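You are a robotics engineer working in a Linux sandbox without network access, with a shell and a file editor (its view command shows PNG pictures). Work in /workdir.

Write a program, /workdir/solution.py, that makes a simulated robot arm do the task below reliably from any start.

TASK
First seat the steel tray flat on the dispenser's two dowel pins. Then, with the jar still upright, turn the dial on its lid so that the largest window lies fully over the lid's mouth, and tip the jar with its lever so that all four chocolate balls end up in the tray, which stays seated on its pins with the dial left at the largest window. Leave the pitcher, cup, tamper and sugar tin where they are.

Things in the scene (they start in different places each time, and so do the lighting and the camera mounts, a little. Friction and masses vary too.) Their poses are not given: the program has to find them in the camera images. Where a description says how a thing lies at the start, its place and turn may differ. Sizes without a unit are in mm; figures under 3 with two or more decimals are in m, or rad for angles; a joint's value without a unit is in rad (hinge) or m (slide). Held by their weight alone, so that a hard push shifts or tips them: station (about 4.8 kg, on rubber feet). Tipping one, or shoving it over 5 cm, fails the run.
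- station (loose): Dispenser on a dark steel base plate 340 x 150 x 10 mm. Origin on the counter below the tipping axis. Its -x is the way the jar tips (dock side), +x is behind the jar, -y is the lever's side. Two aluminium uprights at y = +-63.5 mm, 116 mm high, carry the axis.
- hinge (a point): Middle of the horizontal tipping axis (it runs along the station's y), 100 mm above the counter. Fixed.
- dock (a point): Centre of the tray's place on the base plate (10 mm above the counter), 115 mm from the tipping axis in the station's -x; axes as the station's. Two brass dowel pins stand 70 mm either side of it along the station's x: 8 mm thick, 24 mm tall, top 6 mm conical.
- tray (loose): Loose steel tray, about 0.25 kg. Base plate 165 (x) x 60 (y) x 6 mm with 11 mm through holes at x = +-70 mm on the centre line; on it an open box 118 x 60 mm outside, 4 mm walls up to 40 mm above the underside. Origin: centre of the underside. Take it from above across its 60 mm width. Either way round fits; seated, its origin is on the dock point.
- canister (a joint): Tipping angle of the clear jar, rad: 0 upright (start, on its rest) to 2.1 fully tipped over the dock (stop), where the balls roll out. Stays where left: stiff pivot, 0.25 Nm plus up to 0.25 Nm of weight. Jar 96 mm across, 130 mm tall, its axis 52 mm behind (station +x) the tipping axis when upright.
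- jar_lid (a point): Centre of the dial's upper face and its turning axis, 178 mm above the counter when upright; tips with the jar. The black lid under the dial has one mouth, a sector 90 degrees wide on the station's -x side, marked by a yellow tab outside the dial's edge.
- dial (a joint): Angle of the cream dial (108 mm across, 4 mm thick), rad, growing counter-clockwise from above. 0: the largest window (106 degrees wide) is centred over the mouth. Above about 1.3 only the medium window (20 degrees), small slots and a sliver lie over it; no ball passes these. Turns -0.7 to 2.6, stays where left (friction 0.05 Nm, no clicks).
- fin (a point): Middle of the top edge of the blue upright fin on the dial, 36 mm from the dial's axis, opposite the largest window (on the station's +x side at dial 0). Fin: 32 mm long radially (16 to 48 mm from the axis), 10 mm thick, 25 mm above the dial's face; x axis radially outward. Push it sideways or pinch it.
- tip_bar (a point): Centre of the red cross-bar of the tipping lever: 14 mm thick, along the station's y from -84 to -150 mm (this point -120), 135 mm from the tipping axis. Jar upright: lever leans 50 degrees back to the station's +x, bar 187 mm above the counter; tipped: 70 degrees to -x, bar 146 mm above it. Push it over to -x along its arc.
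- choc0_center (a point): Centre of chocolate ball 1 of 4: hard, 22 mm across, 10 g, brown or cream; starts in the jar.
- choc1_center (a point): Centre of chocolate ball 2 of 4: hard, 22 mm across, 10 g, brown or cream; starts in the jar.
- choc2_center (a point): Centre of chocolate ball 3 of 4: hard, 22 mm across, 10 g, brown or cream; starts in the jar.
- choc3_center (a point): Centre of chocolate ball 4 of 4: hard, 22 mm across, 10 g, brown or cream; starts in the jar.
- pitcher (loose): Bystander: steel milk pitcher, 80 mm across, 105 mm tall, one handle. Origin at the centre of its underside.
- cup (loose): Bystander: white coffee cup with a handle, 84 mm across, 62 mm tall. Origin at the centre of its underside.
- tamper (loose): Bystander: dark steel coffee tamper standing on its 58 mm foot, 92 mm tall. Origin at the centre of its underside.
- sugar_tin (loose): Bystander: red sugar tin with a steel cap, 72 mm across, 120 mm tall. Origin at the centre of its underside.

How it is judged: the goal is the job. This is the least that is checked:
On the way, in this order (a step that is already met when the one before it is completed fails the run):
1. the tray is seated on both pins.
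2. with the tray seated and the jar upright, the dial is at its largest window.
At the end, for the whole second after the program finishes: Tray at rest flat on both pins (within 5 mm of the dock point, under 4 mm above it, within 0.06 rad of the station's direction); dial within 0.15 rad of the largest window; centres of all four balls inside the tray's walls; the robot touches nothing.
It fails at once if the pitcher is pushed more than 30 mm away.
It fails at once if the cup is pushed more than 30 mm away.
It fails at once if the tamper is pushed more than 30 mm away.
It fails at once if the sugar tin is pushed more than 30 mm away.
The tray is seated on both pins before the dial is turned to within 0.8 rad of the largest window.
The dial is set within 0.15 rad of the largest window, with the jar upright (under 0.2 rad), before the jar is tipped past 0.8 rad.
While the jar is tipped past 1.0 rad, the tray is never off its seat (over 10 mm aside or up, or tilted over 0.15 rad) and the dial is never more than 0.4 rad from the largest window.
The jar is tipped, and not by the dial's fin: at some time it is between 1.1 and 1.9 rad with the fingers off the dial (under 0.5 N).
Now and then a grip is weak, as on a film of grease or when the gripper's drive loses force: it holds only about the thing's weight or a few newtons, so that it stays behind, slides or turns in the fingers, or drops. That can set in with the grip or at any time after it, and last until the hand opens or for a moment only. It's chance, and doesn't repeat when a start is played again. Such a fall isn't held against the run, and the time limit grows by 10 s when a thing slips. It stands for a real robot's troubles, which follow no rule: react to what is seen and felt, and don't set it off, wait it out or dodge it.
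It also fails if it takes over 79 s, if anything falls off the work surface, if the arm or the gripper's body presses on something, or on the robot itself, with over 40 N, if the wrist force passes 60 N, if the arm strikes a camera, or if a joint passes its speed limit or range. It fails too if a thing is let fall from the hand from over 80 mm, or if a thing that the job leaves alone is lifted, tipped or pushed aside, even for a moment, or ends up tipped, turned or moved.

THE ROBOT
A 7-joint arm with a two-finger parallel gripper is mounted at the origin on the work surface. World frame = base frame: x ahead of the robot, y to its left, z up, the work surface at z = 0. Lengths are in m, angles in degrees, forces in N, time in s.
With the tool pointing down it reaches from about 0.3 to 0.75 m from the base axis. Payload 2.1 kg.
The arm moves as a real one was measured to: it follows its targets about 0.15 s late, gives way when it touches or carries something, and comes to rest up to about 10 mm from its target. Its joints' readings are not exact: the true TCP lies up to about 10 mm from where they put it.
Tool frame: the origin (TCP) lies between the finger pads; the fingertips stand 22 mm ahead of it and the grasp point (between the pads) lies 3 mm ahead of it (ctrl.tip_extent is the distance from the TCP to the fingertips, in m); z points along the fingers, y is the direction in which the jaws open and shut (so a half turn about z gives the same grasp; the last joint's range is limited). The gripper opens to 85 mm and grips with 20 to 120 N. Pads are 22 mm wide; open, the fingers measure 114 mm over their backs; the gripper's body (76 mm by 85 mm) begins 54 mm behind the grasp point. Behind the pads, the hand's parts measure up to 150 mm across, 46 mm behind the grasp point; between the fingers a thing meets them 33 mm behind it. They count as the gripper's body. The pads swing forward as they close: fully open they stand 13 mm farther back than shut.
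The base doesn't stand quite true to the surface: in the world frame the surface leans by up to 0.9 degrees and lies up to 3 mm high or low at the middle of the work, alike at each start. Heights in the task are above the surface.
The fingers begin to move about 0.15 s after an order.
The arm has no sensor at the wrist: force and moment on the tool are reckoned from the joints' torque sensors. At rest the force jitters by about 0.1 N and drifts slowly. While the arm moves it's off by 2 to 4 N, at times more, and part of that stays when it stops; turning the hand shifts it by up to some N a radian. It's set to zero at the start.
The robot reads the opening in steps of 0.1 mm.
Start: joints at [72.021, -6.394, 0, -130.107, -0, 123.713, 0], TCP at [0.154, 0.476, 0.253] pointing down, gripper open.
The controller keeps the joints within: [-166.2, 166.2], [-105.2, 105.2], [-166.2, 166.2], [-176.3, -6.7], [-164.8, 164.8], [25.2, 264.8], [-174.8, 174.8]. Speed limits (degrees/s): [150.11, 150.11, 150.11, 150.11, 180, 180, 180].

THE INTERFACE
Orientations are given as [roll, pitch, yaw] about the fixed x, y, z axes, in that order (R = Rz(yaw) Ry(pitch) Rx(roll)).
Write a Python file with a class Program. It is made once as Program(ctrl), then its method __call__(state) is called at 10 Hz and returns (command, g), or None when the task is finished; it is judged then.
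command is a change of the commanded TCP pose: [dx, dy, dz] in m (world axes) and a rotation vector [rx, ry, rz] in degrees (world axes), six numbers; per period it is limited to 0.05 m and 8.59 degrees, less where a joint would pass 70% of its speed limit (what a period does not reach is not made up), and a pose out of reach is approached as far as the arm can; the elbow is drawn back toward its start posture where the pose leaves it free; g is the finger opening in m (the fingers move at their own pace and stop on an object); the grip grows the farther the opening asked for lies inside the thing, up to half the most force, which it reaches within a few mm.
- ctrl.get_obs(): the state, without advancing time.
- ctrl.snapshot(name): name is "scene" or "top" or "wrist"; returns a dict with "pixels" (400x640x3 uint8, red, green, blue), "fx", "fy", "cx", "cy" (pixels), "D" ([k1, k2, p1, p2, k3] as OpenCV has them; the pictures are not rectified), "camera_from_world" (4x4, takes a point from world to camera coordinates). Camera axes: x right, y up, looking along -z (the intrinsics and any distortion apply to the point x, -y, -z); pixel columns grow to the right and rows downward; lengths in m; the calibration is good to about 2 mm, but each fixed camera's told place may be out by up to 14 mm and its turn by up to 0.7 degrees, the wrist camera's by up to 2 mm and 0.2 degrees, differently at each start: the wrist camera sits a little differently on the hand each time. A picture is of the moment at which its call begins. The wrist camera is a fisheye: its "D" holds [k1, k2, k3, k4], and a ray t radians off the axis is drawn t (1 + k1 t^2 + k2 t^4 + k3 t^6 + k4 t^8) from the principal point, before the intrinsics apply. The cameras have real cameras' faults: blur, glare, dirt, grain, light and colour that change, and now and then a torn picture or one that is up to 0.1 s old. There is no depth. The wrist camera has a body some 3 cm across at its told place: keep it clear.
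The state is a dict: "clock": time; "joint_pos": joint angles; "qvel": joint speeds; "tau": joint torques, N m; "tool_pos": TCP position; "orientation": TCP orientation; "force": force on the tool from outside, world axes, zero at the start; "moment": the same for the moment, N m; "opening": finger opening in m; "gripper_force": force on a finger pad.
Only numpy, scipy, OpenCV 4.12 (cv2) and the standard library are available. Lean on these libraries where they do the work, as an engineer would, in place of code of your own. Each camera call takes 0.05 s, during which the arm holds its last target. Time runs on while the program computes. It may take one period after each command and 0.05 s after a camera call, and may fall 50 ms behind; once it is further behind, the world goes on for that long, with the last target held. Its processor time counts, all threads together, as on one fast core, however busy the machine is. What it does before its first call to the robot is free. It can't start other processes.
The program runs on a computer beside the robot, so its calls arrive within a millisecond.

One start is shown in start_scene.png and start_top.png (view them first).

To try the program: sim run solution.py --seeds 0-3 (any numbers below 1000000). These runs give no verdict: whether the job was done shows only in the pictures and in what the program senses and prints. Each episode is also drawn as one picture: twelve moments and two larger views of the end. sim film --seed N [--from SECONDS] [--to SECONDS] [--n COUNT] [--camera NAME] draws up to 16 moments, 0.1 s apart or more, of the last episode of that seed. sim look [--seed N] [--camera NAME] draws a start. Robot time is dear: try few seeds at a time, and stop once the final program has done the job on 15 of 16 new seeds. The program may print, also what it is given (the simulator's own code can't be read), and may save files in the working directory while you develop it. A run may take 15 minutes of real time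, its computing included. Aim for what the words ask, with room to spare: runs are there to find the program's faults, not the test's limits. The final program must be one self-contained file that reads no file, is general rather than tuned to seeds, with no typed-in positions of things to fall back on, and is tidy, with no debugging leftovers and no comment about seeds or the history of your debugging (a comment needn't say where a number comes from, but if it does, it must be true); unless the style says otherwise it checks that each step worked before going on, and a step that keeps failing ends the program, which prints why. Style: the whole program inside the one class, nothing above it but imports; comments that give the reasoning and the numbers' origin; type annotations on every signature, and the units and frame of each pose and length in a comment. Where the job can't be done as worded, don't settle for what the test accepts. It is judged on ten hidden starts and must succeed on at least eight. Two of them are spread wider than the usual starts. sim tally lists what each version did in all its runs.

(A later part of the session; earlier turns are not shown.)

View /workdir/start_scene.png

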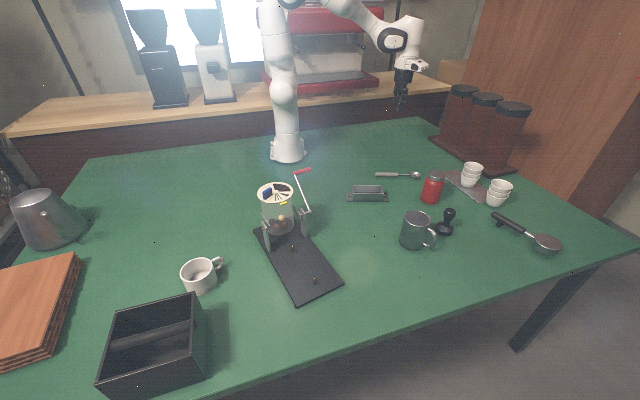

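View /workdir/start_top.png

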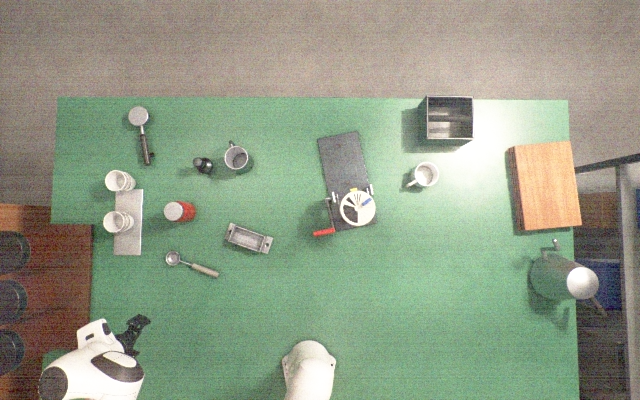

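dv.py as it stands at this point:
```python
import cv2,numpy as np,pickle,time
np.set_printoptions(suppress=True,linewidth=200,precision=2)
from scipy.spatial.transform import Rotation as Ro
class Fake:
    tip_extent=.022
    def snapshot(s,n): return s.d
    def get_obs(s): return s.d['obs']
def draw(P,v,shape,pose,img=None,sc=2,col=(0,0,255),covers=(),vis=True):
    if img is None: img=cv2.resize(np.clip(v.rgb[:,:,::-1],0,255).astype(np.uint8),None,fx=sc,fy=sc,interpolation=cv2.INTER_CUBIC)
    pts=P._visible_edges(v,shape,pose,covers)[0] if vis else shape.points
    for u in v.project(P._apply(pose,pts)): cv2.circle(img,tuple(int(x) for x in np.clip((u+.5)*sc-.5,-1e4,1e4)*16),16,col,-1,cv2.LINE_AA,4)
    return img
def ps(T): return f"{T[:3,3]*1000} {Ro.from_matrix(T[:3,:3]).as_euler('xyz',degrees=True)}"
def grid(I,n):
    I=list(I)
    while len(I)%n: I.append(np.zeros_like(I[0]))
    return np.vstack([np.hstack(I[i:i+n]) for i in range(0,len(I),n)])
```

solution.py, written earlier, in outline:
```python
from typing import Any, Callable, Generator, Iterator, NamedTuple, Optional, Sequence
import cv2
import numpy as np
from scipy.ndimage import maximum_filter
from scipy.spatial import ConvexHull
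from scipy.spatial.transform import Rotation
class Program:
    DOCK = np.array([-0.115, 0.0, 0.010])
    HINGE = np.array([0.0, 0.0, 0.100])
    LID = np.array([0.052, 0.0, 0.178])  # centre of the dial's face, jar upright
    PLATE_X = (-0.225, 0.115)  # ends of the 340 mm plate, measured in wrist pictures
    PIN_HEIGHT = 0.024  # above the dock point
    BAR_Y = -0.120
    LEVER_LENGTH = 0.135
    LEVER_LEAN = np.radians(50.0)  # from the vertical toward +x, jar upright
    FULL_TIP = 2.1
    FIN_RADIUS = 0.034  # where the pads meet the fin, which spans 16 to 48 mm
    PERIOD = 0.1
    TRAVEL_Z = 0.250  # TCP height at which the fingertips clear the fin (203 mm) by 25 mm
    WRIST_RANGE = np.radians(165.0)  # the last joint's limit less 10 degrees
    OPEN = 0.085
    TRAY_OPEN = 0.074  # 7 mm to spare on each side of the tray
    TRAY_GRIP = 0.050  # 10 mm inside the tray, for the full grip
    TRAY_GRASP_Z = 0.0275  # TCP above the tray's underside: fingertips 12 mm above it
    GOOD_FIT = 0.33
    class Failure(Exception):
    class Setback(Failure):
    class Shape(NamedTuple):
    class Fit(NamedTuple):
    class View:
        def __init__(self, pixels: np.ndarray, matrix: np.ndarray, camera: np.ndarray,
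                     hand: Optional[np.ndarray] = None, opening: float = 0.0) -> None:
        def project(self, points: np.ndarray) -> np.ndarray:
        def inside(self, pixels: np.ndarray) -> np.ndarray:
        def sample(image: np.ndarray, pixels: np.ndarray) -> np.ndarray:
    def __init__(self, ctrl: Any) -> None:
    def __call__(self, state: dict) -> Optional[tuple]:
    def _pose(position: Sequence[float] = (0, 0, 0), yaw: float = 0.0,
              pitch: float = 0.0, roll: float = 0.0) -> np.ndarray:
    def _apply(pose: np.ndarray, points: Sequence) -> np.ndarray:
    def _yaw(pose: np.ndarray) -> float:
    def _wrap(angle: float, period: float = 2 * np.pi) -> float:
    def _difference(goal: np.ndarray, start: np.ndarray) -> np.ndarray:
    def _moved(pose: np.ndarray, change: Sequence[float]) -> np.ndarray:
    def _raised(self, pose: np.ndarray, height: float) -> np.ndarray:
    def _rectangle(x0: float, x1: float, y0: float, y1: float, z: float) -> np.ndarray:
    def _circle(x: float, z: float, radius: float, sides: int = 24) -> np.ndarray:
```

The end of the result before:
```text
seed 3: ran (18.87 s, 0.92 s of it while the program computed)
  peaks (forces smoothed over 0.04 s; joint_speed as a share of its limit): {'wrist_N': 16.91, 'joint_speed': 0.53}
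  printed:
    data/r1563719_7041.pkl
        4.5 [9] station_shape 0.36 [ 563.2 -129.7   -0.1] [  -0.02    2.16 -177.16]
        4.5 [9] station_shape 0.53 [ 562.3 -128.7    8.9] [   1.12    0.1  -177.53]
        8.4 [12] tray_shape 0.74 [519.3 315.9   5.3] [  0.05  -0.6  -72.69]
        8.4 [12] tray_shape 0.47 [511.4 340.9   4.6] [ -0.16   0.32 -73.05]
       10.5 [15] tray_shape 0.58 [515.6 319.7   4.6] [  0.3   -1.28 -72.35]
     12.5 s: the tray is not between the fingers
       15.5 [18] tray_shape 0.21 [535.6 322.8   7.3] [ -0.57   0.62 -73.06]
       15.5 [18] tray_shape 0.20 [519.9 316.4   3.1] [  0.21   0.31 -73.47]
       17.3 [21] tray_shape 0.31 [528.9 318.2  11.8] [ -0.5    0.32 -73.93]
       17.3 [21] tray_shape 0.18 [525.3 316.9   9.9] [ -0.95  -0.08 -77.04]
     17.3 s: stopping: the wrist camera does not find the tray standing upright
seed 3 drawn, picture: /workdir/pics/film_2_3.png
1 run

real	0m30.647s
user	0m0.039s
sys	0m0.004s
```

```bash
cd /workdir; cat > show.py <<'E'
import sys,glob,os
from dv import *
from solution import Program
def load(f):
    S,L,Fi=pickle.load(open(f,'rb'))
    class F3(Fake):
        def snapshot(s,n): s.i+=1; s.d=S[s.i-1]; return s.d
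    F=F3();F.d=S[0];P=Program(F)
    def V(n,k=3): F.i=n-k; return P._view(S[n-1]['name'],k)
    return P,S,L,Fi,V
def trace(P,L,a,b):
    for st,w,tr,g in L:
        if a<=st['clock']<=b:
            d=P._difference(P._tcp(st),w)
            print(f"{st['clock']:.2f}",w[:3,3]*1000,'e',(d[:3]*1000).round(1),np.degrees(d[3:]).round(1),'tr',(tr[:3]*1000).round(1),'F',st['force'].round(1),f"g {g*1000:.0f} {st['opening']*1000:.1f} {st['gripper_force']:.1f}")
if __name__=='__main__':
    f=sys.argv[1] if sys.argv[1]!='-' else max(glob.glob('data/r*'),key=os.path.getmtime)
    P,S,L,Fi,V=load(f)
    if len(sys.argv)>3 and sys.argv[2]=='t': trace(P,L,float(sys.argv[3]),float(sys.argv[4])); sys.exit()
    I=[];ns=[int(x) for x in sys.argv[2:]] or [n for n in range(3,len(S)+1,3) if S[n-1]['name']=='wrist']
    sc=1 if len(ns)<7 else .8
    for n in ns:
        v=V(n);img=cv2.resize(np.clip(v.rgb[:,:,::-1],0,255).astype(np.uint8),(820*2,500*2));best={}
        for x in Fi:
            if x[0]==n and (x[1] not in best or x[4]>best[x[1]][4]): best[x[1]]=x
        for j,x in enumerate(best.values()):
            if hasattr(P,x[1]): draw(P,v,getattr(P,x[1]),x[3],img,col=[(0,0,255),(255,0,0),(0,255,255)][j],covers=x[6].get('covers',()))
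        cv2.putText(img,f"{n} t={S[n-1]['obs']['clock']:.1f} "+' '.join(f'{x[4]:.2f}' for x in best.values()),(500,50),0,1.5,(255,255,255),3)
        I.append(cv2.resize(img,None,fx=sc/2,fy=sc/2,interpolation=cv2.INTER_AREA))
    cv2.imwrite('m.png',grid(I,2 if len(I)<7 else 3))
E
python3 show.py -; python3 show.py - t 8 14.5
```

View /workdir/m.png

```text
8.06 [508. 312. 250.] e [ 3.7  1.  -0.6] [ 0.3 -0.5 -0.7] tr [4.9 0.5 0.8] F [-1.5 -3.6 -1. ] g 85 85.0 0.0
8.16 [508. 312. 250.] e [ 3.4  2.1 -0.6] [ 0.3 -0.5 -1.6] tr [ 4.1 -0.   1. ] F [-1.6 -3.7 -2.7] g 85 85.0 0.0
8.26 [508. 312. 250.] e [ 3.4  2.  -0.6] [ 0.3 -0.5 -1.8] tr [ 3.2 -0.5  1.1] F [-1.5 -4.  -2.7] g 85 85.0 0.0
8.36 [512.88 313.83 245.38] e [-1.9 -0.   3.9] [ 0.5 -0.3 -2.8] tr [ 2.5 -1.   1.3] F [-1.  -4.2 -2.2] g 74 85.0 0.0
8.66 [518.96 316.12 229.1 ] e [-8.7 -3.  19.9] [ 0.7 -0.  -4. ] tr [ 1.9 -1.3  1.6] F [-1.2 -2.9 -3.1] g 74 85.0 0.0
8.76 [519.19 316.2  204.68] e [-8.4 -3.5 43.5] [ 0.5 -0.1 -3.9] tr [ 2.1 -1.1  1.2] F [-1.9 -1.8 -1.7] g 74 79.5 0.0
8.86 [519.19 316.2  175.91] e [-7.8 -4.4 65.1] [-0.1  0.3 -3. ] tr [ 3.5 -0.2 -0.6] F [-1.3 -2.4 -0.2] g 74 74.0 0.0
8.96 [519.19 316.2  146.56] e [-7.5 -5.  75.9] [-0.9  1.1 -2.1] tr [ 5.4  1.  -3.2] F [-1.4 -3.1  0.4] g 74 74.0 0.0
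9.06 [519.19 316.2  120.43] e [-5.3 -3.8 72.6] [-1.2  1.6 -1.4] tr [ 6.7  2.  -5.3] F [-0.9 -0.7  1. ] g 74 74.0 0.0
9.16 [519.19 316.2  101.29] e [-3.5 -2.5 56.2] [-1.3  1.8 -0.7] tr [ 7.6  2.6 -5.8] F [-2.3 -2.9 -2.7] g 74 74.0 0.0
9.26 [519.19 316.2   92.93] e [-2.  -1.2 30.7] [-1.2  1.7 -0.3] tr [ 8.   2.9 -4.7] F [-2.1 -3.4 -2.5] g 74 74.0 0.0
9.36 [519.19 316.2   92.83] e [-0.4  0.2  4.8] [-0.9  1.3  0.1] tr [ 8.2  2.8 -2.3] F [-1.9 -2.5 -3.6] g 74 74.0 0.0
9.46 [519.19 316.2   92.83] e [ 1.6  1.7 -9. ] [-0.5  0.7  0.3] tr [7.8 2.4 0.6] F [-1.8 -2.5 -3.4] g 74 74.0 0.0
9.56 [519.19 316.2   92.83] e [  4.1   3.  -10.4] [-0.1  0.2  0.4] tr [6.7 1.7 3.2] F [-0.5 -3.4 -1.3] g 74 74.0 0.0
9.66 [519.19 316.2   92.83] e [ 6.2  4.  -6.7] [ 0.1 -0.3  0.4] tr [5.2 0.7 4.9] F [-1.1 -2.3 -2.4] g 74 74.0 0.0
9.76 [519.19 316.2   92.83] e [ 7.6  4.6 -2.4] [ 0.3 -0.6  0.4] tr [ 3.3 -0.5  5.5] F [-1.2 -3.2 -1.2] g 74 74.0 0.0
9.86 [519.19 316.2   92.83] e [7.5 4.3 0.3] [ 0.4 -0.8  0.4] tr [ 1.4 -1.6  5.4] F [-1.4 -2.3 -2.9] g 74 74.0 0.0
9.96 [519.19 316.2   92.83] e [5.9 3.1 1.1] [ 0.3 -0.7  0.3] tr [-0.1 -2.3  5.1] F [-1.2 -2.  -1. ] g 74 74.0 0.0
10.06 [519.19 316.2   92.83] e [3.9 1.8 0.8] [ 0.2 -0.6  0.3] tr [-1.  -2.8  4.9] F [-0.8 -1.2 -2.1] g 74 74.0 0.0
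10.16 [519.19 316.2   92.83] e [2.3 0.7 0.3] [ 0.2 -0.5  0.3] tr [-1.6 -3.   4.8] F [-0.  -2.3 -1. ] g 74 74.0 0.0
10.26 [519.19 316.2   92.83] e [ 1.2  0.  -0. ] [ 0.1 -0.4  0.3] tr [-1.9 -3.   4.8] F [-0.5 -3.5 -2. ] g 74 74.0 0.0
10.36 [519.19 316.2   92.83] e [ 0.6 -0.3 -0.2] [ 0.1 -0.4  0.4] tr [-2.1 -2.9  4.9] F [-0.9 -3.3 -2.2] g 74 74.0 0.0
10.46 [518.57 316.85  88.72] e [ 1.1 -1.   4. ] [ 0.1 -0.3  0.3] tr [-2.2 -2.8  4.9] F [-1.6 -2.7 -2.3] g 74 74.0 0.0
10.77 [517.22 318.27  79.72] e [ 2.5 -2.5 13. ] [ 0.3 -0.2  0.2] tr [-2.3 -2.7  4.9] F [-1.2 -2.6 -2.3] g 74 74.0 0.0
10.87 [515.88 319.67  67.23] e [ 2.7 -4.1 24.6] [0.4 0.1 0.1] tr [-2.2 -2.4  4.5] F [-0.2 -2.8 -0.5] g 74 74.0 0.0
10.97 [515.31 320.26  55.27] e [-0.9 -5.4 33.3] [0.3 0.5 0.2] tr [-1.4 -1.7  2.9] F [-0.4 -1.9 -1.4] g 74 74.0 0.0
11.07 [515.31 320.26  45.4 ] e [-6.2 -5.4 35.9] [-0.   0.9  0.5] tr [ 0.3 -0.6  0.3] F [-0.7 -2.7 -0.9] g 74 74.0 0.0
11.17 [515.31 320.26  36.75] e [-9.1 -4.4 32.3] [-0.1  1.1  0.7] tr [ 2.7  0.5 -2.2] F [-2.1 -2.3 -0.8] g 74 74.0 0.0
11.27 [515.31 320.26  32.24] e [-6.3 -2.6 24.7] [0.2 0.4 0.6] tr [ 4.2  1.1 -4.4] F [ 0.4 -3.5  9.5] g 74 74.0 6.3
11.37 [515.31 320.26  32.08] e [ 0.8 -0.4 22.7] [ 0.8 -0.8  0.4] tr [ 4.   1.2 -8.2] F [ 0.5 -2.5 13.1] g 74 74.0 6.9
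11.47 [515.31 320.26  32.08] e [ 6.5  1.5 19.5] [ 1.2 -1.6  0.3] tr [  2.4   0.8 -12.7] F [ 3.5 -1.8 10.9] g 74 74.0 7.5
11.57 [515.31 320.26  32.08] e [11.8  3.4 15.3] [ 1.4 -2.2  0.1] tr [ -0.5   0.  -15. ] F [ 6.  -0.4 11.5] g 74 74.0 8.0
11.67 [515.31 320.26  32.08] e [15.5  4.7 10.5] [ 1.5 -2.5  0.1] tr [ -4.4  -1.2 -15. ] F [ 6.3 -1.   6.8] g 74 74.0 4.7
11.77 [515.31 320.26  32.08] e [ 8.6  2.9 -2. ] [ 0.8 -1.5  0.1] tr [ -6.6  -1.9 -14.5] F [ 0.4 -3.3  0.3] g 74 74.0 0.9
11.87 [515.31 320.26  32.08] e [  2.7   2.6 -12.1] [ 0.4 -0.7  0.2] tr [ -7.3  -2.5 -11.5] F [ 3.9 -1.2  0.6] g 74 74.0 1.1
11.97 [515.31 320.26  32.08] e [  2.1   2.5 -12.6] [ 0.2 -0.6  0.1] tr [ -7.3  -2.5 -11.5] F [ 3.9 -1.1  1.4] g 50 74.0 1.4
12.07 [515.31 320.26  32.08] e [  1.3   2.2 -12.5] [ 0.1 -0.4  0.1] tr [ -7.3  -2.5 -11.5] F [ 2.5 -1.9  0.4] g 50 74.0 1.3
12.17 [515.31 320.26  32.08] e [  0.9   2.  -12.5] [-0.  -0.2  0.2] tr [ -7.3  -2.5 -11.5] F [ 3.3 -1.1 -0.3] g 50 68.3 1.1
12.27 [515.31 320.26  32.08] e [ 1.2  2.4 -9.2] [-0.1 -0.2  0.2] tr [ -7.3  -2.5 -11.5] F [ 2.6 -2.5  5.6] g 50 53.8 5.5
12.37 [515.31 320.26  32.08] e [ 0.9  2.4 -8.4] [-0.1 -0.1  0.2] tr [ -7.3  -2.5 -11.5] F [ 3.1 -1.8  1.6] g 50 50.1 3.3
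12.47 [516.24 322.64  23.69] e [0. 0. 0.] [0. 0. 0.] tr [-8.2 -4.9 -3.1] F [ 3.2 -1.9  1.7] g 50 50.1 3.4
12.57 [516.24 322.64  23.69] e [0. 0. 0.] [ 0. -0.  0.] tr [-8.2 -4.9 -3.1] F [ 3.2 -1.7  1.6] g 50 50.1 3.4
12.67 [516.25 322.64  23.69] e [0. 0. 0.] [0. 0. 0.] tr [-8.2 -4.9 -3.1] F [ 3.1 -1.7  1.5] g 74 50.1 3.4
12.77 [516.25 322.64  23.69] e [-0.  0. -0.] [0. 0. 0.] tr [-8.2 -4.9 -3.1] F [ 3.2 -1.7  1.6] g 74 50.1 3.4
12.87 [516.25 322.64  23.69] e [-1.6 -0.8 -0.8] [-0.2  0.3  0. ] tr [-8.2 -4.9 -3.1] F [-2.5 -1.6  1.7] g 74 55.9 1.8
12.97 [516.25 322.64  23.69] e [-5.4 -2.  -2.8] [-0.5  0.8  0.1] tr [-8.2 -4.9 -3.1] F [ 0.9 -3.  -3.7] g 74 70.2 0.0
13.07 [516.25 322.64  23.69] e [-6.2 -2.5 -3.4] [-0.6  0.9  0.1] tr [-8.2 -4.9 -3.1] F [ 0.  -1.7 -2.7] g 74 74.0 0.0
13.17 [516.25 322.64  29.37] e [-6.2 -2.5 -9.1] [-0.6  0.9  0.1] tr [-6.6 -4.3 -2.2] F [ 0.  -1.7 -2.5] g 74 74.0 0.0
13.27 [516.25 322.64  42.46] e [ -6.2  -2.5 -22.2] [-0.6  0.9  0.1] tr [-5.1 -3.7 -1.4] F [ 0.  -1.7 -2.6] g 74 74.0 0.0
13.37 [516.25 322.64  57.02] e [ -5.8  -2.3 -36.3] [-0.6  0.8  0.1] tr [-3.6 -3.1  0.4] F [ 0.4 -2.1 -4.4] g 74 74.0 0.0
13.47 [516.25 322.64  67.15] e [ -2.9  -0.9 -41.1] [-0.3  0.5  0. ] tr [-2.9 -2.9  3.5] F [-1.3 -2.5 -3.5] g 74 74.0 0.0
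13.57 [516.25 322.64  68.69] e [  0.8   0.9 -28.8] [-0.2  0.1 -0. ] tr [-3.1 -3.1  6.7] F [-0.4 -2.2 -4.8] g 74 74.0 0.0
13.67 [516.25 322.64  75.6 ] e [  3.1   2.  -17.5] [-0.  -0.2 -0.1] tr [-3.9 -3.6  8.2] F [-0.3 -2.1 -1.2] g 85 74.0 0.0
13.77 [516.25 322.64  93.99] e [  3.4   1.8 -21.4] [-0.1 -0.2 -0.1] tr [-4.8 -4.1  7.1] F [-2.7 -2.3  0.1] g 85 74.0 0.0
13.87 [516.25 322.64 120.34] e [  2.5   1.1 -40.3] [-0.2 -0.1 -0.2] tr [-5.4 -4.3  5.5] F [-0.2 -1.9 -3.4] g 85 79.6 0.0
13.97 [516.25 322.64 151.11] e [  2.1   0.6 -63.6] [-0.3 -0.  -0.2] tr [-5.9 -4.5  5.7] F [-1.  -2.5 -3.8] g 85 85.0 0.0
14.07 [516.25 322.64 182.8 ] e [  2.5   0.5 -78.6] [-0.3 -0.2 -0.2] tr [-6.6 -4.6  7.8] F [-1.7 -2.4 -5.7] g 85 85.0 0.0
14.17 [516.25 322.64 211.87] e [  3.8   0.7 -78.7] [-0.2 -0.4 -0.3] tr [-7.5 -4.8 10. ] F [-0.7 -1.5 -4.7] g 85 85.0 0.0
14.27 [516.25 322.64 234.81] e [  4.1   0.2 -64.2] [-0.3 -0.8 -0.5] tr [-8.5 -4.9 10.6] F [-1.3 -3.4 -3.3] g 85 85.0 0.0
14.37 [516.25 322.64 248.08] e [  2.   -1.4 -39.6] [-1.2 -1.5 -0.6] tr [-9.  -4.5  9.3] F [-0.6 -4.2 -2. ] g 85 85.0 0.0
14.47 [516.25 322.64 250.  ] e [ -1.3  -3.8 -10.8] [-1.5 -1.6 -0.7] tr [-8.7 -3.6  6.5] F [-1.7 -1.   0.1] g 85 85.0 0.0
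```

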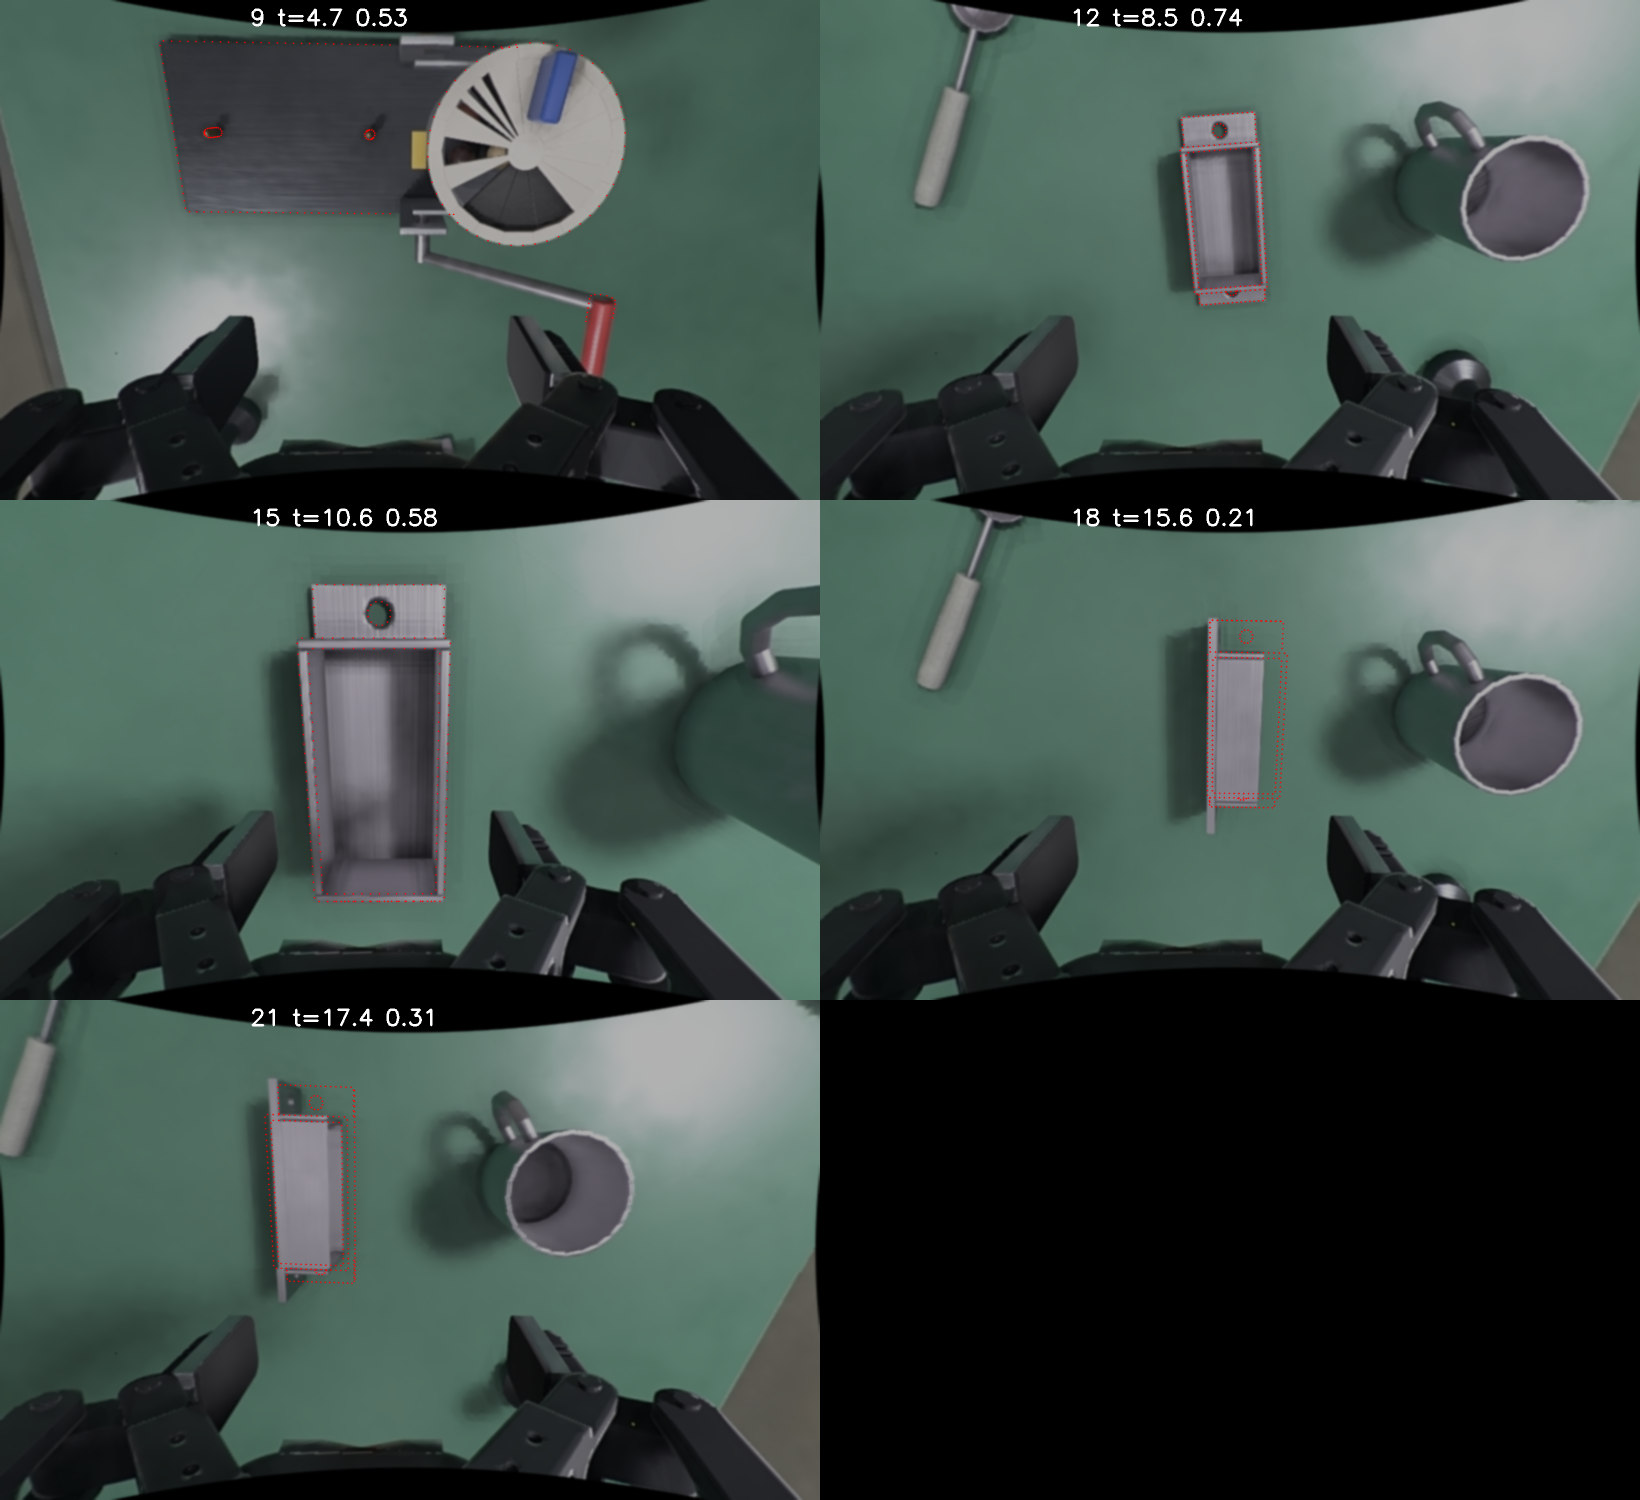

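```bash
cd /workdir; cat > probe2.py <<'E'
import numpy as np, pickle
from scipy.spatial.transform import Rotation as Ro
class Program:
    def __init__(s, ctrl):
        s.c=ctrl; s.g=s.run(); s.log=[]
        o=ctrl.get_obs(); s.p=np.array(o['tool_pos']); s.R=Ro.from_euler('xyz',o['orientation'],degrees=True)
    def __call__(s, st):
        s.st=st; s.log.append((dict(st),s.p.copy(),s.R.as_matrix()))
        return next(s.g,None)
    def go(s,p,y,T,w=4):
        R=Ro.from_euler('xyz',[180,0,y],degrees=True)
        p0=s.p.copy();R0=s.R; rv=(R*R0.inv()).as_rotvec(); n=int(T*10)
        for i in range(1,n+1):
            u=i/n;u=u*u*(3-2*u)
            pn=p0+(np.array(p)-p0)*u;Rn=Ro.from_rotvec(rv*u)*R0
            c=np.r_[pn-s.p,(Rn*s.R.inv()).as_rotvec(degrees=True)];s.p=pn;s.R=Rn
            yield c,.085
        for i in range(w): yield np.zeros(6),.085
    def run(s):
        for a in [([.36,.2,.25],60,1.5),([.36,.2,.08],60,1.),([.36,.2,.14],60,1.5),([.36,.2,.08],60,1.5,15),([.40,.2,.08],60,1.2),([.36,.2,.08],60,1.2),([.36,.16,.08],60,1.2),([.36,.2,.08],60,1.2),
                  ([.36,.2,.08],30,1.2),([.36,.2,.28],30,1.),([.7,-.1,.28],0,1.8),([.7,-.1,.1],0,1.2),([.7,-.1,.16],0,1.5),([.7,-.1,.1],0,1.5,15),([.73,-.1,.1],0,1.),([.7,-.1,.1],0,1.),([.7,-.14,.1],0,1.2),([.7,-.1,.1],0,1.2),([.7,-.1,.1],-10,1),([.7,-.1,.28],0,1.2),([.5,0,.28],90,2),([.55,.3,.28],90,1.3),([.55,.3,.2],90,1.5)]:
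            yield from s.go(*a)
        pickle.dump(([],s.log),open('data/q0.pkl','wb'))
E
sim run probe2.py --seeds 3
cat > kin.py <<'E'
import numpy as np,pickle
from scipy.spatial.transform import Rotation as Ro
A=[0,0,0,.0825,-.0825,0,.088];D=[.333,0,.316,0,.384,0,0];AL=np.array([0,-1,1,1,-1,1,1])*np.pi/2
def frames(q):
    T=np.eye(4);o=[]
    for a,d,al,t in zip(A,D,AL,q):
        ca,sa,c,s=np.cos(al),np.sin(al),np.cos(t),np.sin(t)
        T=T@np.array([[c,-s,0,a],[s*ca,c*ca,-sa,-sa*d],[s*sa,c*sa,ca,ca*d],[0,0,0,1]]);o.append(T)
    return np.array(o)
def jac(q,p):
    F=frames(q);z=F[:,:3,2];return np.r_[np.cross(z,p-F[:,:3,3]).T,z.T]
if __name__=='__main__':
    np.set_printoptions(suppress=True,linewidth=220,precision=2)
    L=pickle.load(open('data/q0.pkl','rb'))[1]
    for st,p,R in L[::100]:
        T=frames(np.radians(st['joint_pos']))[-1];print(T[:3,:3].T@(st['tool_pos']-T[:3,3])*1000,Ro.from_matrix(T[:3,:3].T@Ro.from_euler('xyz',st['orientation'],degrees=True).as_matrix()).as_rotvec(degrees=True))
    for st,p,R in L[15:90]+L[195:270]: print(round(st['clock'],2),p*1000,((st['tool_pos']-p)*1000).round(1),(Ro.from_euler('xyz',st['orientation'],degrees=True)*Ro.from_matrix(R).inv()).as_rotvec(degrees=True).round(2),st['qvel'].round(1))
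E
python3 kin.py
```

```text
seed 3: ran (42.6 s)
  peaks (forces smoothed over 0.04 s; joint_speed as a share of its limit): {'wrist_N': 1.71, 'joint_speed': 0.39}
seed 3 drawn, picture: /workdir/pics/film_3_3.png
1 run
[  0.   -0.  258.4] [0. 0. 0.]
[  0.   -0.  258.4] [0. 0. 0.]
[ -0.   -0.  258.4] [0. 0. 0.]
[ -0.   -0.  258.4] [0. 0. 0.]
[  0.   -0.  258.4] [0. 0. 0.]
1.5 [360. 200. 250.] [-4.5  8.9 -2.4] [ 0.21  0.82 -0.93] [-13.2  -0.   -2.3   0.1  -0.    0.1 -11.6]
1.6 [360. 200. 250.] [-0.8  2.5 -2.5] [ 0.24  0.83 -1.12] [-5.9  0.   0.   0.  -0.1 -0.1 -5.2]
1.7 [360. 200. 250.] [ 0.1  1.  -2.4] [ 0.22  0.81 -1.1 ] [-2.  -0.1  2.4 -0.   0.   0.  -0.8]
1.8 [360. 200. 250.] [-0.2  1.6 -2. ] [ 0.11  0.69 -0.95] [-3.6  0.1  5.8  0.   0.  -0.1 -0. ]
1.9 [360. 200. 250.] [-0.4  2.1 -1.5] [-0.04  0.52 -0.83] [-5.3 -0.   6.2  0.   0.   0.  -0.4]
2.0 [360.   200.   245.24] [-0.1  1.7  3.7] [-0.19  0.35 -0.77] [-6.1 -0.   5.6 -0.1  0.   0.  -1.4]
2.1 [360.   200.   232.32] [-0.6  0.2 15.7] [-0.41  0.36 -0.72] [-5.7  0.   4.7 -4.  -0.   0.2 -1.7]
2.2 [360.   200.   213.28] [-2.5 -1.8 28.7] [-0.65  0.48 -0.64] [ -5.3   4.8   3.3 -11.8   0.   15.4  -1.8]
2.3 [360.   200.   190.16] [-4.1 -3.1 37.4] [-0.77  0.45 -0.55] [ -4.7  14.4   2.  -17.5   1.3  30.7  -2.5]
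2.4 [360. 200. 165.] [-5.5 -3.7 41. ] [-0.85  0.5  -0.49] [ -4.1  24.3   1.4 -18.4   3.9  40.8  -4. ]
2.5 [360.   200.   139.84] [-6.5 -3.9 40.8] [-0.92  0.6  -0.46] [ -3.4  31.7   1.3 -15.6   6.3  45.5  -5.4]
2.6 [360.   200.   116.72] [-6.9 -4.1 38. ] [-0.97  0.67 -0.44] [ -2.6  35.7   1.7 -11.5   8.9  45.6  -6.9]
2.7 [360.   200.    97.68] [-7.  -4.1 32.7] [-1.    0.72 -0.45] [-2.1 36.4  2.4 -6.9 11.2 42.  -8.3]
2.8 [360.   200.    84.76] [-6.6 -4.  24.2] [-1.04  0.74 -0.46] [-2.2 33.6  3.5 -2.7 12.2 34.9 -8.6]
2.9 [360. 200.  80.] [-5.7 -3.7 12. ] [-1.1   0.75 -0.46] [-2.8 26.3  4.5 -0.1 10.4 25.5 -7.3]
3.0 [360. 200.  80.] [-5.2 -3.6  1. ] [-1.15  0.71 -0.44] [-3.6 13.9  4.9  0.   5.5 14.  -3.9]
3.1 [360. 200.  80.] [-4.7 -3.3 -2.9] [-1.12  0.62 -0.43] [-4.3  1.7  4.5  0.5  1.2  2.8 -1. ]
3.2 [360. 200.  80.] [-3.4 -2.7 -2.2] [-1.03  0.49 -0.43] [-4.5  0.2  4.2  1.9  0.1 -0.  -0.2]
3.3 [360. 200.  80.] [-2.2 -2.3 -1.5] [-0.97  0.38 -0.44] [-4.3  0.1  4.1  0.7  0.  -0.1 -0.2]
3.4 [360.   200.    80.76] [-2.1 -2.3 -2.2] [-0.96  0.37 -0.45] [-4.  -0.1  4.   0.  -0.  -0.   0. ]
3.5 [360.   200.    82.92] [-2.1 -2.2 -4.3] [-0.95  0.37 -0.44] [-3.8  0.   3.9  0.2  0.  -0.1 -0. ]
3.6 [360.   200.    86.24] [-1.6 -1.9 -7.3] [-0.92  0.32 -0.43] [-3.7  0.   3.7  1.1 -0.  -0.   0. ]
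3.7 [360.   200.    90.52] [ -0.3  -1.1 -10.6] [-0.83  0.17 -0.44] [-3.6 -1.2  3.6  1.3 -0.   0.   0. ]
3.8 [360.   200.    95.56] [  1.5   0.1 -13.2] [-0.61 -0.12 -0.45] [-3.6 -4.2  3.5  0.5  0.  -0.   0. ]
3.9 [360.   200.   101.12] [  3.5   1.5 -14.8] [-0.26 -0.54 -0.47] [-3.5 -6.8  3.3 -0.  -0.  -1.1 -0. ]
4.0 [360. 200. 107.] [  4.5   2.5 -15.6] [ 0.02 -0.79 -0.49] [-3.5 -9.1  3.3  0.  -0.  -7.2 -0. ]
4.1 [360. 200. 113.] [  4.5   3.  -15.8] [ 0.2  -0.82 -0.52] [ -3.4 -10.6   3.2   0.2  -0.  -10.    0. ]
4.2 [360.   200.   118.88] [  4.4   3.3 -15.2] [ 0.34 -0.8  -0.54] [ -3.3 -10.9   3.1   0.7   0.  -11.    0. ]
4.3 [360.   200.   124.44] [  4.2   3.6 -14.4] [ 0.47 -0.77 -0.56] [ -3.2 -10.4   3.1   0.9  -0.  -11.    0. ]
4.4 [360.   200.   129.48] [  4.    3.8 -13.3] [ 0.56 -0.73 -0.58] [ -3.1  -9.4   3.    1.    0.  -10.3   0. ]
4.5 [360.   200.   133.76] [  3.7   4.  -12.1] [ 0.63 -0.69 -0.59] [-2.9 -8.2  2.9  1.1 -0.  -9.3 -0. ]
4.6 [360.   200.   137.08] [  3.5   4.  -10.7] [ 0.67 -0.65 -0.59] [-2.8 -6.9  2.8  1.  -0.  -8.   0. ]
4.7 [360.   200.   139.24] [ 3.3  4.  -9. ] [ 0.7  -0.63 -0.59] [-2.6 -5.5  2.6  0.7  0.  -6.2 -0. ]
4.8 [360. 200. 140.] [ 3.1  3.9 -6.9] [ 0.71 -0.61 -0.59] [-2.5 -3.7  2.4  0.3 -0.  -4.1  0. ]
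4.9 [360. 200. 140.] [ 2.8  3.7 -5.3] [ 0.7  -0.6  -0.59] [-2.3 -1.7  2.3 -0.   0.  -1.9  0. ]
5.0 [360. 200. 140.] [ 2.7  3.5 -4.9] [ 0.66 -0.59 -0.59] [-2.1  0.1  2.2  0.  -0.  -0.3 -0. ]
5.1 [360. 200. 140.] [ 2.6  3.4 -4.9] [ 0.62 -0.58 -0.59] [-2.  -0.1  2.1  0.   0.  -0.2 -0. ]
5.2 [360. 200. 140.] [ 2.7  3.3 -4.9] [ 0.59 -0.59 -0.58] [-2.  -0.   2.  -0.  -0.  -0.1 -0. ]
5.3 [360.   200.   139.24] [ 2.7  3.3 -4.1] [ 0.57 -0.61 -0.58] [-1.9 -0.   1.9  0.  -0.  -0.  -0. ]
5.4 [360.   200.   137.08] [ 2.7  3.2 -2. ] [ 0.54 -0.62 -0.58] [-1.8  0.   1.8  0.   0.1 -0.  -0. ]
5.5 [360.   200.   133.76] [2.8 3.1 1.4] [ 0.52 -0.64 -0.58] [-1.6 -0.   1.7 -0.   0.   0.  -0. ]
5.6 [360.   200.   129.48] [2.4 2.7 5.3] [ 0.47 -0.6  -0.59] [-1.6  0.   1.6 -1.4  0.  -0.  -0. ]
5.7 [360.   200.   124.44] [0.6 1.6 8.6] [ 0.32 -0.39 -0.59] [-1.5  1.5  1.4 -2.2 -0.  -0.   0. ]
5.8 [360.   200.   118.88] [-1.7  0.1 10.8] [ 0.04  0.01 -0.59] [-1.4  4.7  1.4 -1.2  0.  -0.  -0. ]
5.9 [360. 200. 113.] [-3.6 -1.2 12. ] [-0.3   0.47 -0.59] [-1.3  7.6  1.4 -0.4  0.   4.  -0. ]
6.0 [360. 200. 107.] [-4.  -1.7 12.6] [-0.49  0.63 -0.58] [-1.2  9.7  1.4 -0.7 -0.   9.   0. ]
6.1 [360.   200.   101.12] [-3.9 -1.9 12.2] [-0.62  0.67 -0.57] [-1.2 10.6  1.3 -0.9  0.  10.5  0. ]
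6.2 [360.   200.    95.56] [-3.8 -2.1 11.3] [-0.72  0.68 -0.55] [-1.2 10.5  1.3 -0.7 -0.  10.7 -0. ]
6.3 [360.   200.    90.52] [-3.6 -2.2 10.3] [-0.8   0.67 -0.53] [-1.2  9.8  1.4 -0.4 -0.  10.  -0. ]
6.4 [360.   200.    86.24] [-3.3 -2.3  9.2] [-0.86  0.64 -0.51] [-1.2  8.8  1.3 -0.2 -0.   9.   0. ]
6.5 [360.   200.    82.92] [-3.1 -2.3  7.8] [-0.91  0.62 -0.49] [-1.2  7.6  1.3 -0.1 -0.   7.7 -0. ]
6.6 [360.   200.    80.76] [-2.9 -2.3  6. ] [-0.95  0.59 -0.48] [-1.2  6.2  1.3 -0.  -0.   6.1  0. ]
6.7 [360. 200.  80.] [-2.7 -2.3  3.9] [-0.98  0.57 -0.47] [-1.2  4.3  1.2  0.  -0.   4.3  0. ]
6.8 [360. 200.  80.] [-2.6 -2.3  2.1] [-0.98  0.55 -0.46] [-1.1  2.   1.2 -0.   0.   2.2  0. ]
6.9 [360. 200.  80.] [-2.5 -2.2  1.7] [-0.98  0.53 -0.46] [-1.1 -0.   1.1  0.  -0.   0.3  0. ]
7.0 [360. 200.  80.] [-2.3 -2.2  1.7] [-0.96  0.5  -0.46] [-1.1  0.   1.1 -0.  -0.   0.2  0. ]
7.1 [360. 200.  80.] [-2.3 -2.2  1.7] [-0.96  0.49 -0.46] [-1.  -0.   1.1 -0.   0.   0.1 -0. ]
7.2 [360. 200.  80.] [-2.3 -2.2  1.7] [-0.96  0.49 -0.46] [-1. -0.  1.  0.  0. -0.  0.]
7.3 [360. 200.  80.] [-2.3 -2.2  1.7] [-0.96  0.49 -0.46] [-1.  -0.   0.9 -0.   0.  -0.   0. ]
7.4 [360. 200.  80.] [-2.3 -2.2  1.7] [-0.96  0.49 -0.46] [-0.9  0.   0.9 -0.   0.  -0.  -0. ]
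7.5 [360. 200.  80.] [-2.3 -2.2  1.7] [-0.96  0.49 -0.46] [-0.9  0.   0.9 -0.  -0.   0.  -0. ]
7.6 [360. 200.  80.] [-2.3 -2.2  1.7] [-0.96  0.49 -0.46] [-0.9 -0.   0.9  0.   0.  -0.   0. ]
7.7 [360. 200.  80.] [-2.3 -2.2  1.7] [-0.96  0.49 -0.46] [-0.8  0.   0.8  0.   0.   0.1  0. ]
7.8 [360. 200.  80.] [-2.3 -2.2  1.7] [-0.96  0.49 -0.46] [-0.8 -0.   0.8  0.  -0.  -0.   0. ]
7.9 [360. 200.  80.] [-2.3 -2.2  1.7] [-0.96  0.49 -0.46] [-0.7 -0.   0.8 -0.1 -0.   0.  -0. ]
8.0 [360. 200.  80.] [-2.3 -2.2  1.7] [-0.96  0.49 -0.46] [-0.8 -0.1  0.8 -0.  -0.  -0.  -0. ]
8.1 [360. 200.  80.] [-2.3 -2.2  1.7] [-0.96  0.49 -0.46] [-0.7 -0.   0.7  0.   0.  -0.1 -0. ]
8.2 [360. 200.  80.] [-2.3 -2.2  1.7] [-0.96  0.49 -0.46] [-0.7 -0.   0.7 -0.   0.  -0.  -0. ]
8.3 [360.79 200.    80.  ] [-3.1 -2.2  1.7] [-0.96  0.49 -0.46] [-0.7  0.   0.6  0.  -0.   0.1 -0. ]
8.4 [362.96 200.    80.  ] [-5.1 -2.3  1.8] [-0.95  0.47 -0.46] [-0.9 -0.   0.4 -0.   0.   0.5 -0.4]
8.5 [366.25 200.    80.  ] [-7.7 -2.6  1.9] [-0.9   0.39 -0.47] [-1.4  0.   0.   0.1  0.   1.  -1.4]
8.6 [370.37 200.    80.  ] [-10.2  -3.2   2.4] [-0.84  0.28 -0.47] [-2.2  0.7 -0.   2.3 -0.   0.  -2.1]
8.7 [375.05 200.    80.  ] [-11.4  -3.4   3.4] [-0.74  0.1  -0.48] [-2.7  2.7  0.   4.9  0.1  0.  -2.7]
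8.8 [380. 200.  80.] [-11.8  -3.3   4.1] [-0.65 -0.08 -0.48] [-2.9  4.8  0.   6.6  0.5 -0.  -3.3]
8.9 [384.95 200.    80.  ] [-11.7  -3.1   4.2] [-0.58 -0.21 -0.49] [-3.   6.2  0.   7.5  0.6  0.  -3.4]
19.5 [ 700. -100.  280.] [-5.  -2.9 -2.3] [-1.52 -1.41  0.19] [ -7.6  14.9   5.4  23.2   0.3 -11.3  -0. ]
19.6 [ 700. -100.  280.] [-1.5 -3.1 -2.8] [-1.39 -1.13  0.25] [-4.7  5.7  5.8 10.2  0.  -6.5  0. ]
19.7 [ 700. -100.  280.] [-0.5 -1.4 -2.2] [-1.15 -1.    0.4 ] [-3.7  0.5  5.3  3.4  0.  -3.5 -0. ]
19.8 [ 700. -100.  280.] [-0.2 -0.3 -1.2] [-0.9  -0.97  0.47] [-4.   0.   4.8  1.8 -0.  -1.7  0. ]
19.9 [ 700.   -100.    276.46] [-0.1  0.1  2.6] [-0.67 -0.98  0.48] [-4.2 -0.   4.8  0.1  0.1  0.1  0. ]
20.0 [ 700.   -100.    266.67] [-0.2  0.3 11.2] [-0.43 -0.92  0.49] [-4.2  1.4  5.   0.  -0.  -0.1  0. ]
20.1 [ 700.   -100.    251.88] [-0.9  0.9 21.1] [-0.17 -0.52  0.5 ] [-3.9  4.5  4.8 -2.7  0.  -0.1 -0. ]
20.2 [ 700.   -100.    233.33] [-3.8  1.6 27.7] [0.12 0.46 0.49] [-3.5  7.3  4.8 -8.5 -0.   7.  -0. ]
20.3 [ 700.   -100.    212.29] [-4.7  1.8 30.8] [0.28 1.02 0.46] [ -3.3   9.8   4.9 -13.4  -0.   19.8   0. ]
20.4 [ 700. -100.  190.] [-4.6  1.7 31.1] [0.33 1.26 0.43] [ -3.1  11.5   5.  -15.3  -0.   25.   -0.1]
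20.5 [ 700.   -100.    167.71] [-4.6  1.7 30. ] [0.34 1.38 0.41] [ -3.   12.2   4.8 -14.9   0.   26.3  -0. ]
20.6 [ 700.   -100.    146.67] [-4.9  1.8 28.1] [0.33 1.42 0.39] [ -3.   12.6   4.7 -13.1   0.   25.6  -0. ]
20.7 [ 700.   -100.    128.13] [-5.3  1.8 25.1] [0.32 1.41 0.37] [ -3.   12.7   4.6 -10.5  -0.   23.5  -0. ]
20.8 [ 700.   -100.    113.33] [-5.6  1.9 20.4] [0.31 1.37 0.36] [-3.  12.4  4.3 -7.3 -0.  20.3 -0.1]
20.9 [ 700.   -100.    103.54] [-5.7  2.  13.9] [0.33 1.3  0.35] [-2.8 10.8  3.8 -4.2 -0.  15.9 -0. ]
21.0 [ 700. -100.  100.] [-5.4  2.2  5.5] [0.36 1.2  0.34] [-2.5  7.8  3.3 -1.5 -0.  10.4 -0. ]
21.1 [ 700. -100.  100.] [-4.7  2.2 -0.8] [0.41 1.08 0.35] [-2.2  3.   2.8  0.  -0.8  4.5 -0. ]
21.2 [ 700. -100.  100.] [-4.1  2.2 -1.7] [0.44 0.95 0.4 ] [-1.9  0.1  2.2  0.5 -1.4  1.8  0.4]
21.3 [ 700. -100.  100.] [-3.6  2.  -1.6] [0.43 0.85 0.41] [-1.8  0.   2.2 -0.  -1.6  0.5  0.8]
21.4 [ 700. -100.  100.] [-3.5  2.  -1.7] [0.43 0.83 0.42] [-1.8  0.   2.3  0.  -1.8  0.2  0.9]
21.5 [ 700.   -100.    100.76] [-3.4  2.1 -2.5] [0.43 0.83 0.42] [-1.7  0.   2.2  0.  -1.7  0.2  0.9]
21.6 [ 700.   -100.    102.92] [-3.4  2.1 -4.8] [0.42 0.82 0.43] [-1.6  0.   2.   0.3 -1.7 -0.   0.9]
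21.7 [ 700.   -100.    106.24] [-2.8  1.9 -7.5] [0.39 0.75 0.43] [-1.5 -0.   1.8  1.6 -1.6  0.1  1. ]
21.8 [ 700.   -100.    110.52] [ -1.2   1.7 -10. ] [0.35 0.54 0.43] [-1.4 -0.8  1.6  2.  -1.6  0.   1. ]
21.9 [ 700.   -100.    115.56] [  0.5   1.4 -11.8] [0.29 0.23 0.43] [-1.4 -2.7  1.7  1.1 -1.6  0.   0.9]
22.0 [ 700.   -100.    121.12] [  2.3   1.2 -12.7] [ 0.23 -0.16  0.44] [-1.2 -4.3  1.6  0.1 -1.6  0.   0.9]
22.1 [ 700. -100.  127.] [  4.    1.  -12.9] [ 0.17 -0.61  0.44] [-1.2 -4.9  1.6 -0.  -1.6  0.   0.9]
22.2 [ 700. -100.  133.] [  5.5   0.9 -13. ] [ 0.11 -1.02  0.45] [-1.2 -5.1  1.5  0.  -1.5 -2.5  0.8]
22.3 [ 700.   -100.    138.88] [  5.8   1.  -13. ] [ 0.11 -1.15  0.46] [-1.1 -5.3  1.4  0.3 -1.4 -4.8  0.8]
22.4 [ 700.   -100.    144.44] [  5.6   1.1 -12.5] [ 0.12 -1.19  0.46] [-1.1 -5.1  1.3  0.9 -1.3 -5.7  0.8]
22.5 [ 700.   -100.    149.48] [  5.5   1.2 -11.6] [ 0.14 -1.2   0.46] [-1.1 -4.7  1.3  1.4 -1.3 -5.8  0.7]
22.6 [ 700.   -100.    153.76] [  5.4   1.2 -10.4] [ 0.16 -1.2   0.47] [-1.1 -4.   1.2  1.4 -1.2 -5.4  0.7]
22.7 [ 700.   -100.    157.08] [ 5.2  1.3 -9.1] [ 0.17 -1.19  0.47] [-1.  -3.1  1.2  1.4 -1.1 -4.6  0.6]
22.8 [ 700.   -100.    159.24] [ 5.1  1.3 -7.6] [ 0.18 -1.17  0.47] [-1.  -2.3  1.1  1.1 -1.  -3.6  0.5]
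22.9 [ 700. -100.  160.] [ 5.   1.3 -5.8] [ 0.19 -1.14  0.47] [-1.  -1.4  1.1  0.8 -0.9 -2.4  0.5]
23.0 [ 700. -100.  160.] [ 4.8  1.4 -4.6] [ 0.2  -1.12  0.47] [-0.9 -0.4  1.1  0.3 -0.8 -1.   0.5]
23.1 [ 700. -100.  160.] [ 4.7  1.4 -4.4] [ 0.21 -1.09  0.47] [-0.9  0.   1.1 -0.  -0.8 -0.5  0.4]
23.2 [ 700. -100.  160.] [ 4.6  1.4 -4.5] [ 0.21 -1.06  0.48] [-0.8 -0.   1.   0.  -0.7 -0.1  0.3]
23.3 [ 700. -100.  160.] [ 4.6  1.4 -4.5] [ 0.21 -1.06  0.48] [-0.7 -0.   1.  -0.  -0.6 -0.   0.3]
23.4 [ 700.   -100.    159.24] [ 4.6  1.4 -3.8] [ 0.22 -1.05  0.48] [-0.8 -0.   0.9  0.  -0.6  0.   0.4]
23.5 [ 700.   -100.    157.08] [ 4.6  1.4 -1.7] [ 0.22 -1.05  0.48] [-0.7  0.   0.9 -0.  -0.6 -0.1  0.3]
23.6 [ 700.   -100.    153.76] [4.4 1.4 1.6] [ 0.23 -1.02  0.47] [-0.8 -0.   1.  -0.1 -0.6 -0.3  0.4]
23.7 [ 700.   -100.    149.48] [3.8 1.5 5.1] [ 0.25 -0.93  0.47] [-0.7 -0.   1.  -1.9 -0.5 -0.   0.3]
23.8 [ 700.   -100.    144.44] [1.9 1.8 7.7] [ 0.31 -0.64  0.46] [-0.7  0.4  0.9 -3.4 -0.4 -0.   0.2]
23.9 [ 700.   -100.    138.88] [-0.6  2.1  9.3] [ 0.38 -0.22  0.46] [-0.6  2.3  0.8 -2.3 -0.4 -0.   0.1]
24.0 [ 700. -100.  133.] [-2.7  2.3 10. ] [0.45 0.26 0.45] [-0.5  4.   0.7 -0.9 -0.4 -0.1  0.2]
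24.1 [ 700. -100.  127.] [-4.4  2.5 10.1] [0.51 0.73 0.45] [-0.6  4.9  0.6 -0.2 -0.3  1.5  0.2]
24.2 [ 700.   -100.    121.12] [-4.9  2.5  9.9] [0.53 0.94 0.44] [-0.5  5.1  0.7 -0.7 -0.3  4.8  0.2]
24.3 [ 700.   -100.    115.56] [-5.   2.4  9.4] [0.52 1.   0.44] [-0.5  5.   0.6 -0.9 -0.2  5.7  0.1]
24.4 [ 700.   -100.    110.52] [-4.9  2.4  8.5] [0.51 1.01 0.43] [-0.4  4.7  0.6 -1.  -0.2  5.5  0.1]
24.5 [ 700.   -100.    106.24] [-4.8  2.4  7.5] [0.5  1.02 0.43] [-0.4  4.1  0.6 -0.9 -0.3  5.   0.1]
24.6 [ 700.   -100.    102.92] [-4.7  2.3  6.2] [0.49 1.01 0.43] [-0.4  3.5  0.5 -0.6 -0.3  4.2  0.1]
24.7 [ 700.   -100.    100.76] [-4.6  2.3  4.7] [0.48 1.   0.43] [-0.4  2.7  0.5 -0.4 -0.3  3.2  0.1]
24.8 [ 700. -100.  100.] [-4.5  2.3  2.9] [0.48 0.98 0.43] [-0.3  1.8  0.5 -0.1 -0.3  2.1  0.1]
24.9 [ 700. -100.  100.] [-4.3  2.3  1.6] [0.47 0.96 0.43] [-0.3  0.6  0.4  0.  -0.3  0.9  0.2]
25.0 [ 700. -100.  100.] [-4.2  2.2  1.4] [0.47 0.93 0.42] [-0.3 -0.   0.4 -0.  -0.3  0.5  0.2]
25.1 [ 700. -100.  100.] [-4.1  2.2  1.5] [0.47 0.91 0.42] [-0.3  0.   0.3 -0.1 -0.3  0.2  0.2]
25.2 [ 700. -100.  100.] [-4.   2.2  1.5] [0.47 0.91 0.42] [-0.3  0.   0.3 -0.  -0.3  0.   0.2]
25.3 [ 700. -100.  100.] [-4.   2.2  1.5] [0.47 0.91 0.42] [-0.3 -0.   0.3 -0.  -0.3  0.   0.2]
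25.4 [ 700. -100.  100.] [-4.   2.2  1.5] [0.46 0.91 0.42] [-0.2 -0.   0.3 -0.  -0.2 -0.   0.1]
25.5 [ 700. -100.  100.] [-4.   2.2  1.4] [0.47 0.91 0.42] [-0.3 -0.   0.3 -0.  -0.2  0.   0.2]
25.6 [ 700. -100.  100.] [-4.   2.2  1.4] [0.47 0.91 0.42] [-0.3  0.   0.3  0.  -0.2 -0.   0.1]
25.7 [ 700. -100.  100.] [-4.1  2.2  1.4] [0.46 0.91 0.42] [-0.2 -0.   0.3 -0.  -0.2  0.   0.1]
25.8 [ 700. -100.  100.] [-4.1  2.2  1.4] [0.46 0.91 0.42] [-0.3  0.   0.3  0.  -0.2  0.   0.1]
25.9 [ 700. -100.  100.] [-4.1  2.2  1.4] [0.46 0.91 0.42] [-0.2 -0.1  0.2 -0.  -0.2 -0.   0.1]
26.0 [ 700. -100.  100.] [-4.1  2.2  1.4] [0.46 0.91 0.42] [-0.2 -0.   0.3  0.  -0.2  0.   0.1]
26.1 [ 700. -100.  100.] [-4.1  2.2  1.4] [0.46 0.91 0.42] [-0.2  0.   0.2  0.  -0.2  0.   0.1]
26.2 [ 700. -100.  100.] [-4.1  2.2  1.4] [0.46 0.91 0.42] [-0.2 -0.   0.2  0.  -0.2  0.   0. ]
26.3 [ 700. -100.  100.] [-4.   2.2  1.4] [0.46 0.91 0.42] [-0.2 -0.   0.2  0.  -0.1 -0.   0.1]
26.4 [ 700.84 -100.    100.  ] [-4.9  2.2  1.4] [0.46 0.91 0.42] [-0.2  0.   0.2 -0.  -0.2  0.1  0.1]
26.5 [ 703.12 -100.    100.  ] [-7.1  2.3  1.4] [0.46 0.9  0.42] [-0.1  0.   0.2 -0.  -0.1  0.3  0.1]
26.6 [ 706.48 -100.    100.  ] [-10.2   2.5   1.5] [0.47 0.86 0.43] [ 0.   0.   0.4  0.2 -0.2  0.4  0.3]
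26.7 [ 710.56 -100.    100.  ] [-13.2   3.    2. ] [0.46 0.74 0.45] [ 0.   1.7  0.6  3.9 -0.2 -0.   0.6]
26.8 [ 715. -100.  100.] [-14.3   3.2   2.9] [0.43 0.44 0.46] [-0.   4.6  0.6  8.2 -0.2  0.   0.6]
26.9 [ 719.44 -100.    100.  ] [-13.9   3.3   3.2] [0.39 0.06 0.48] [ 0.   6.9  0.5 10.9 -0.2  0.   0.6]
```

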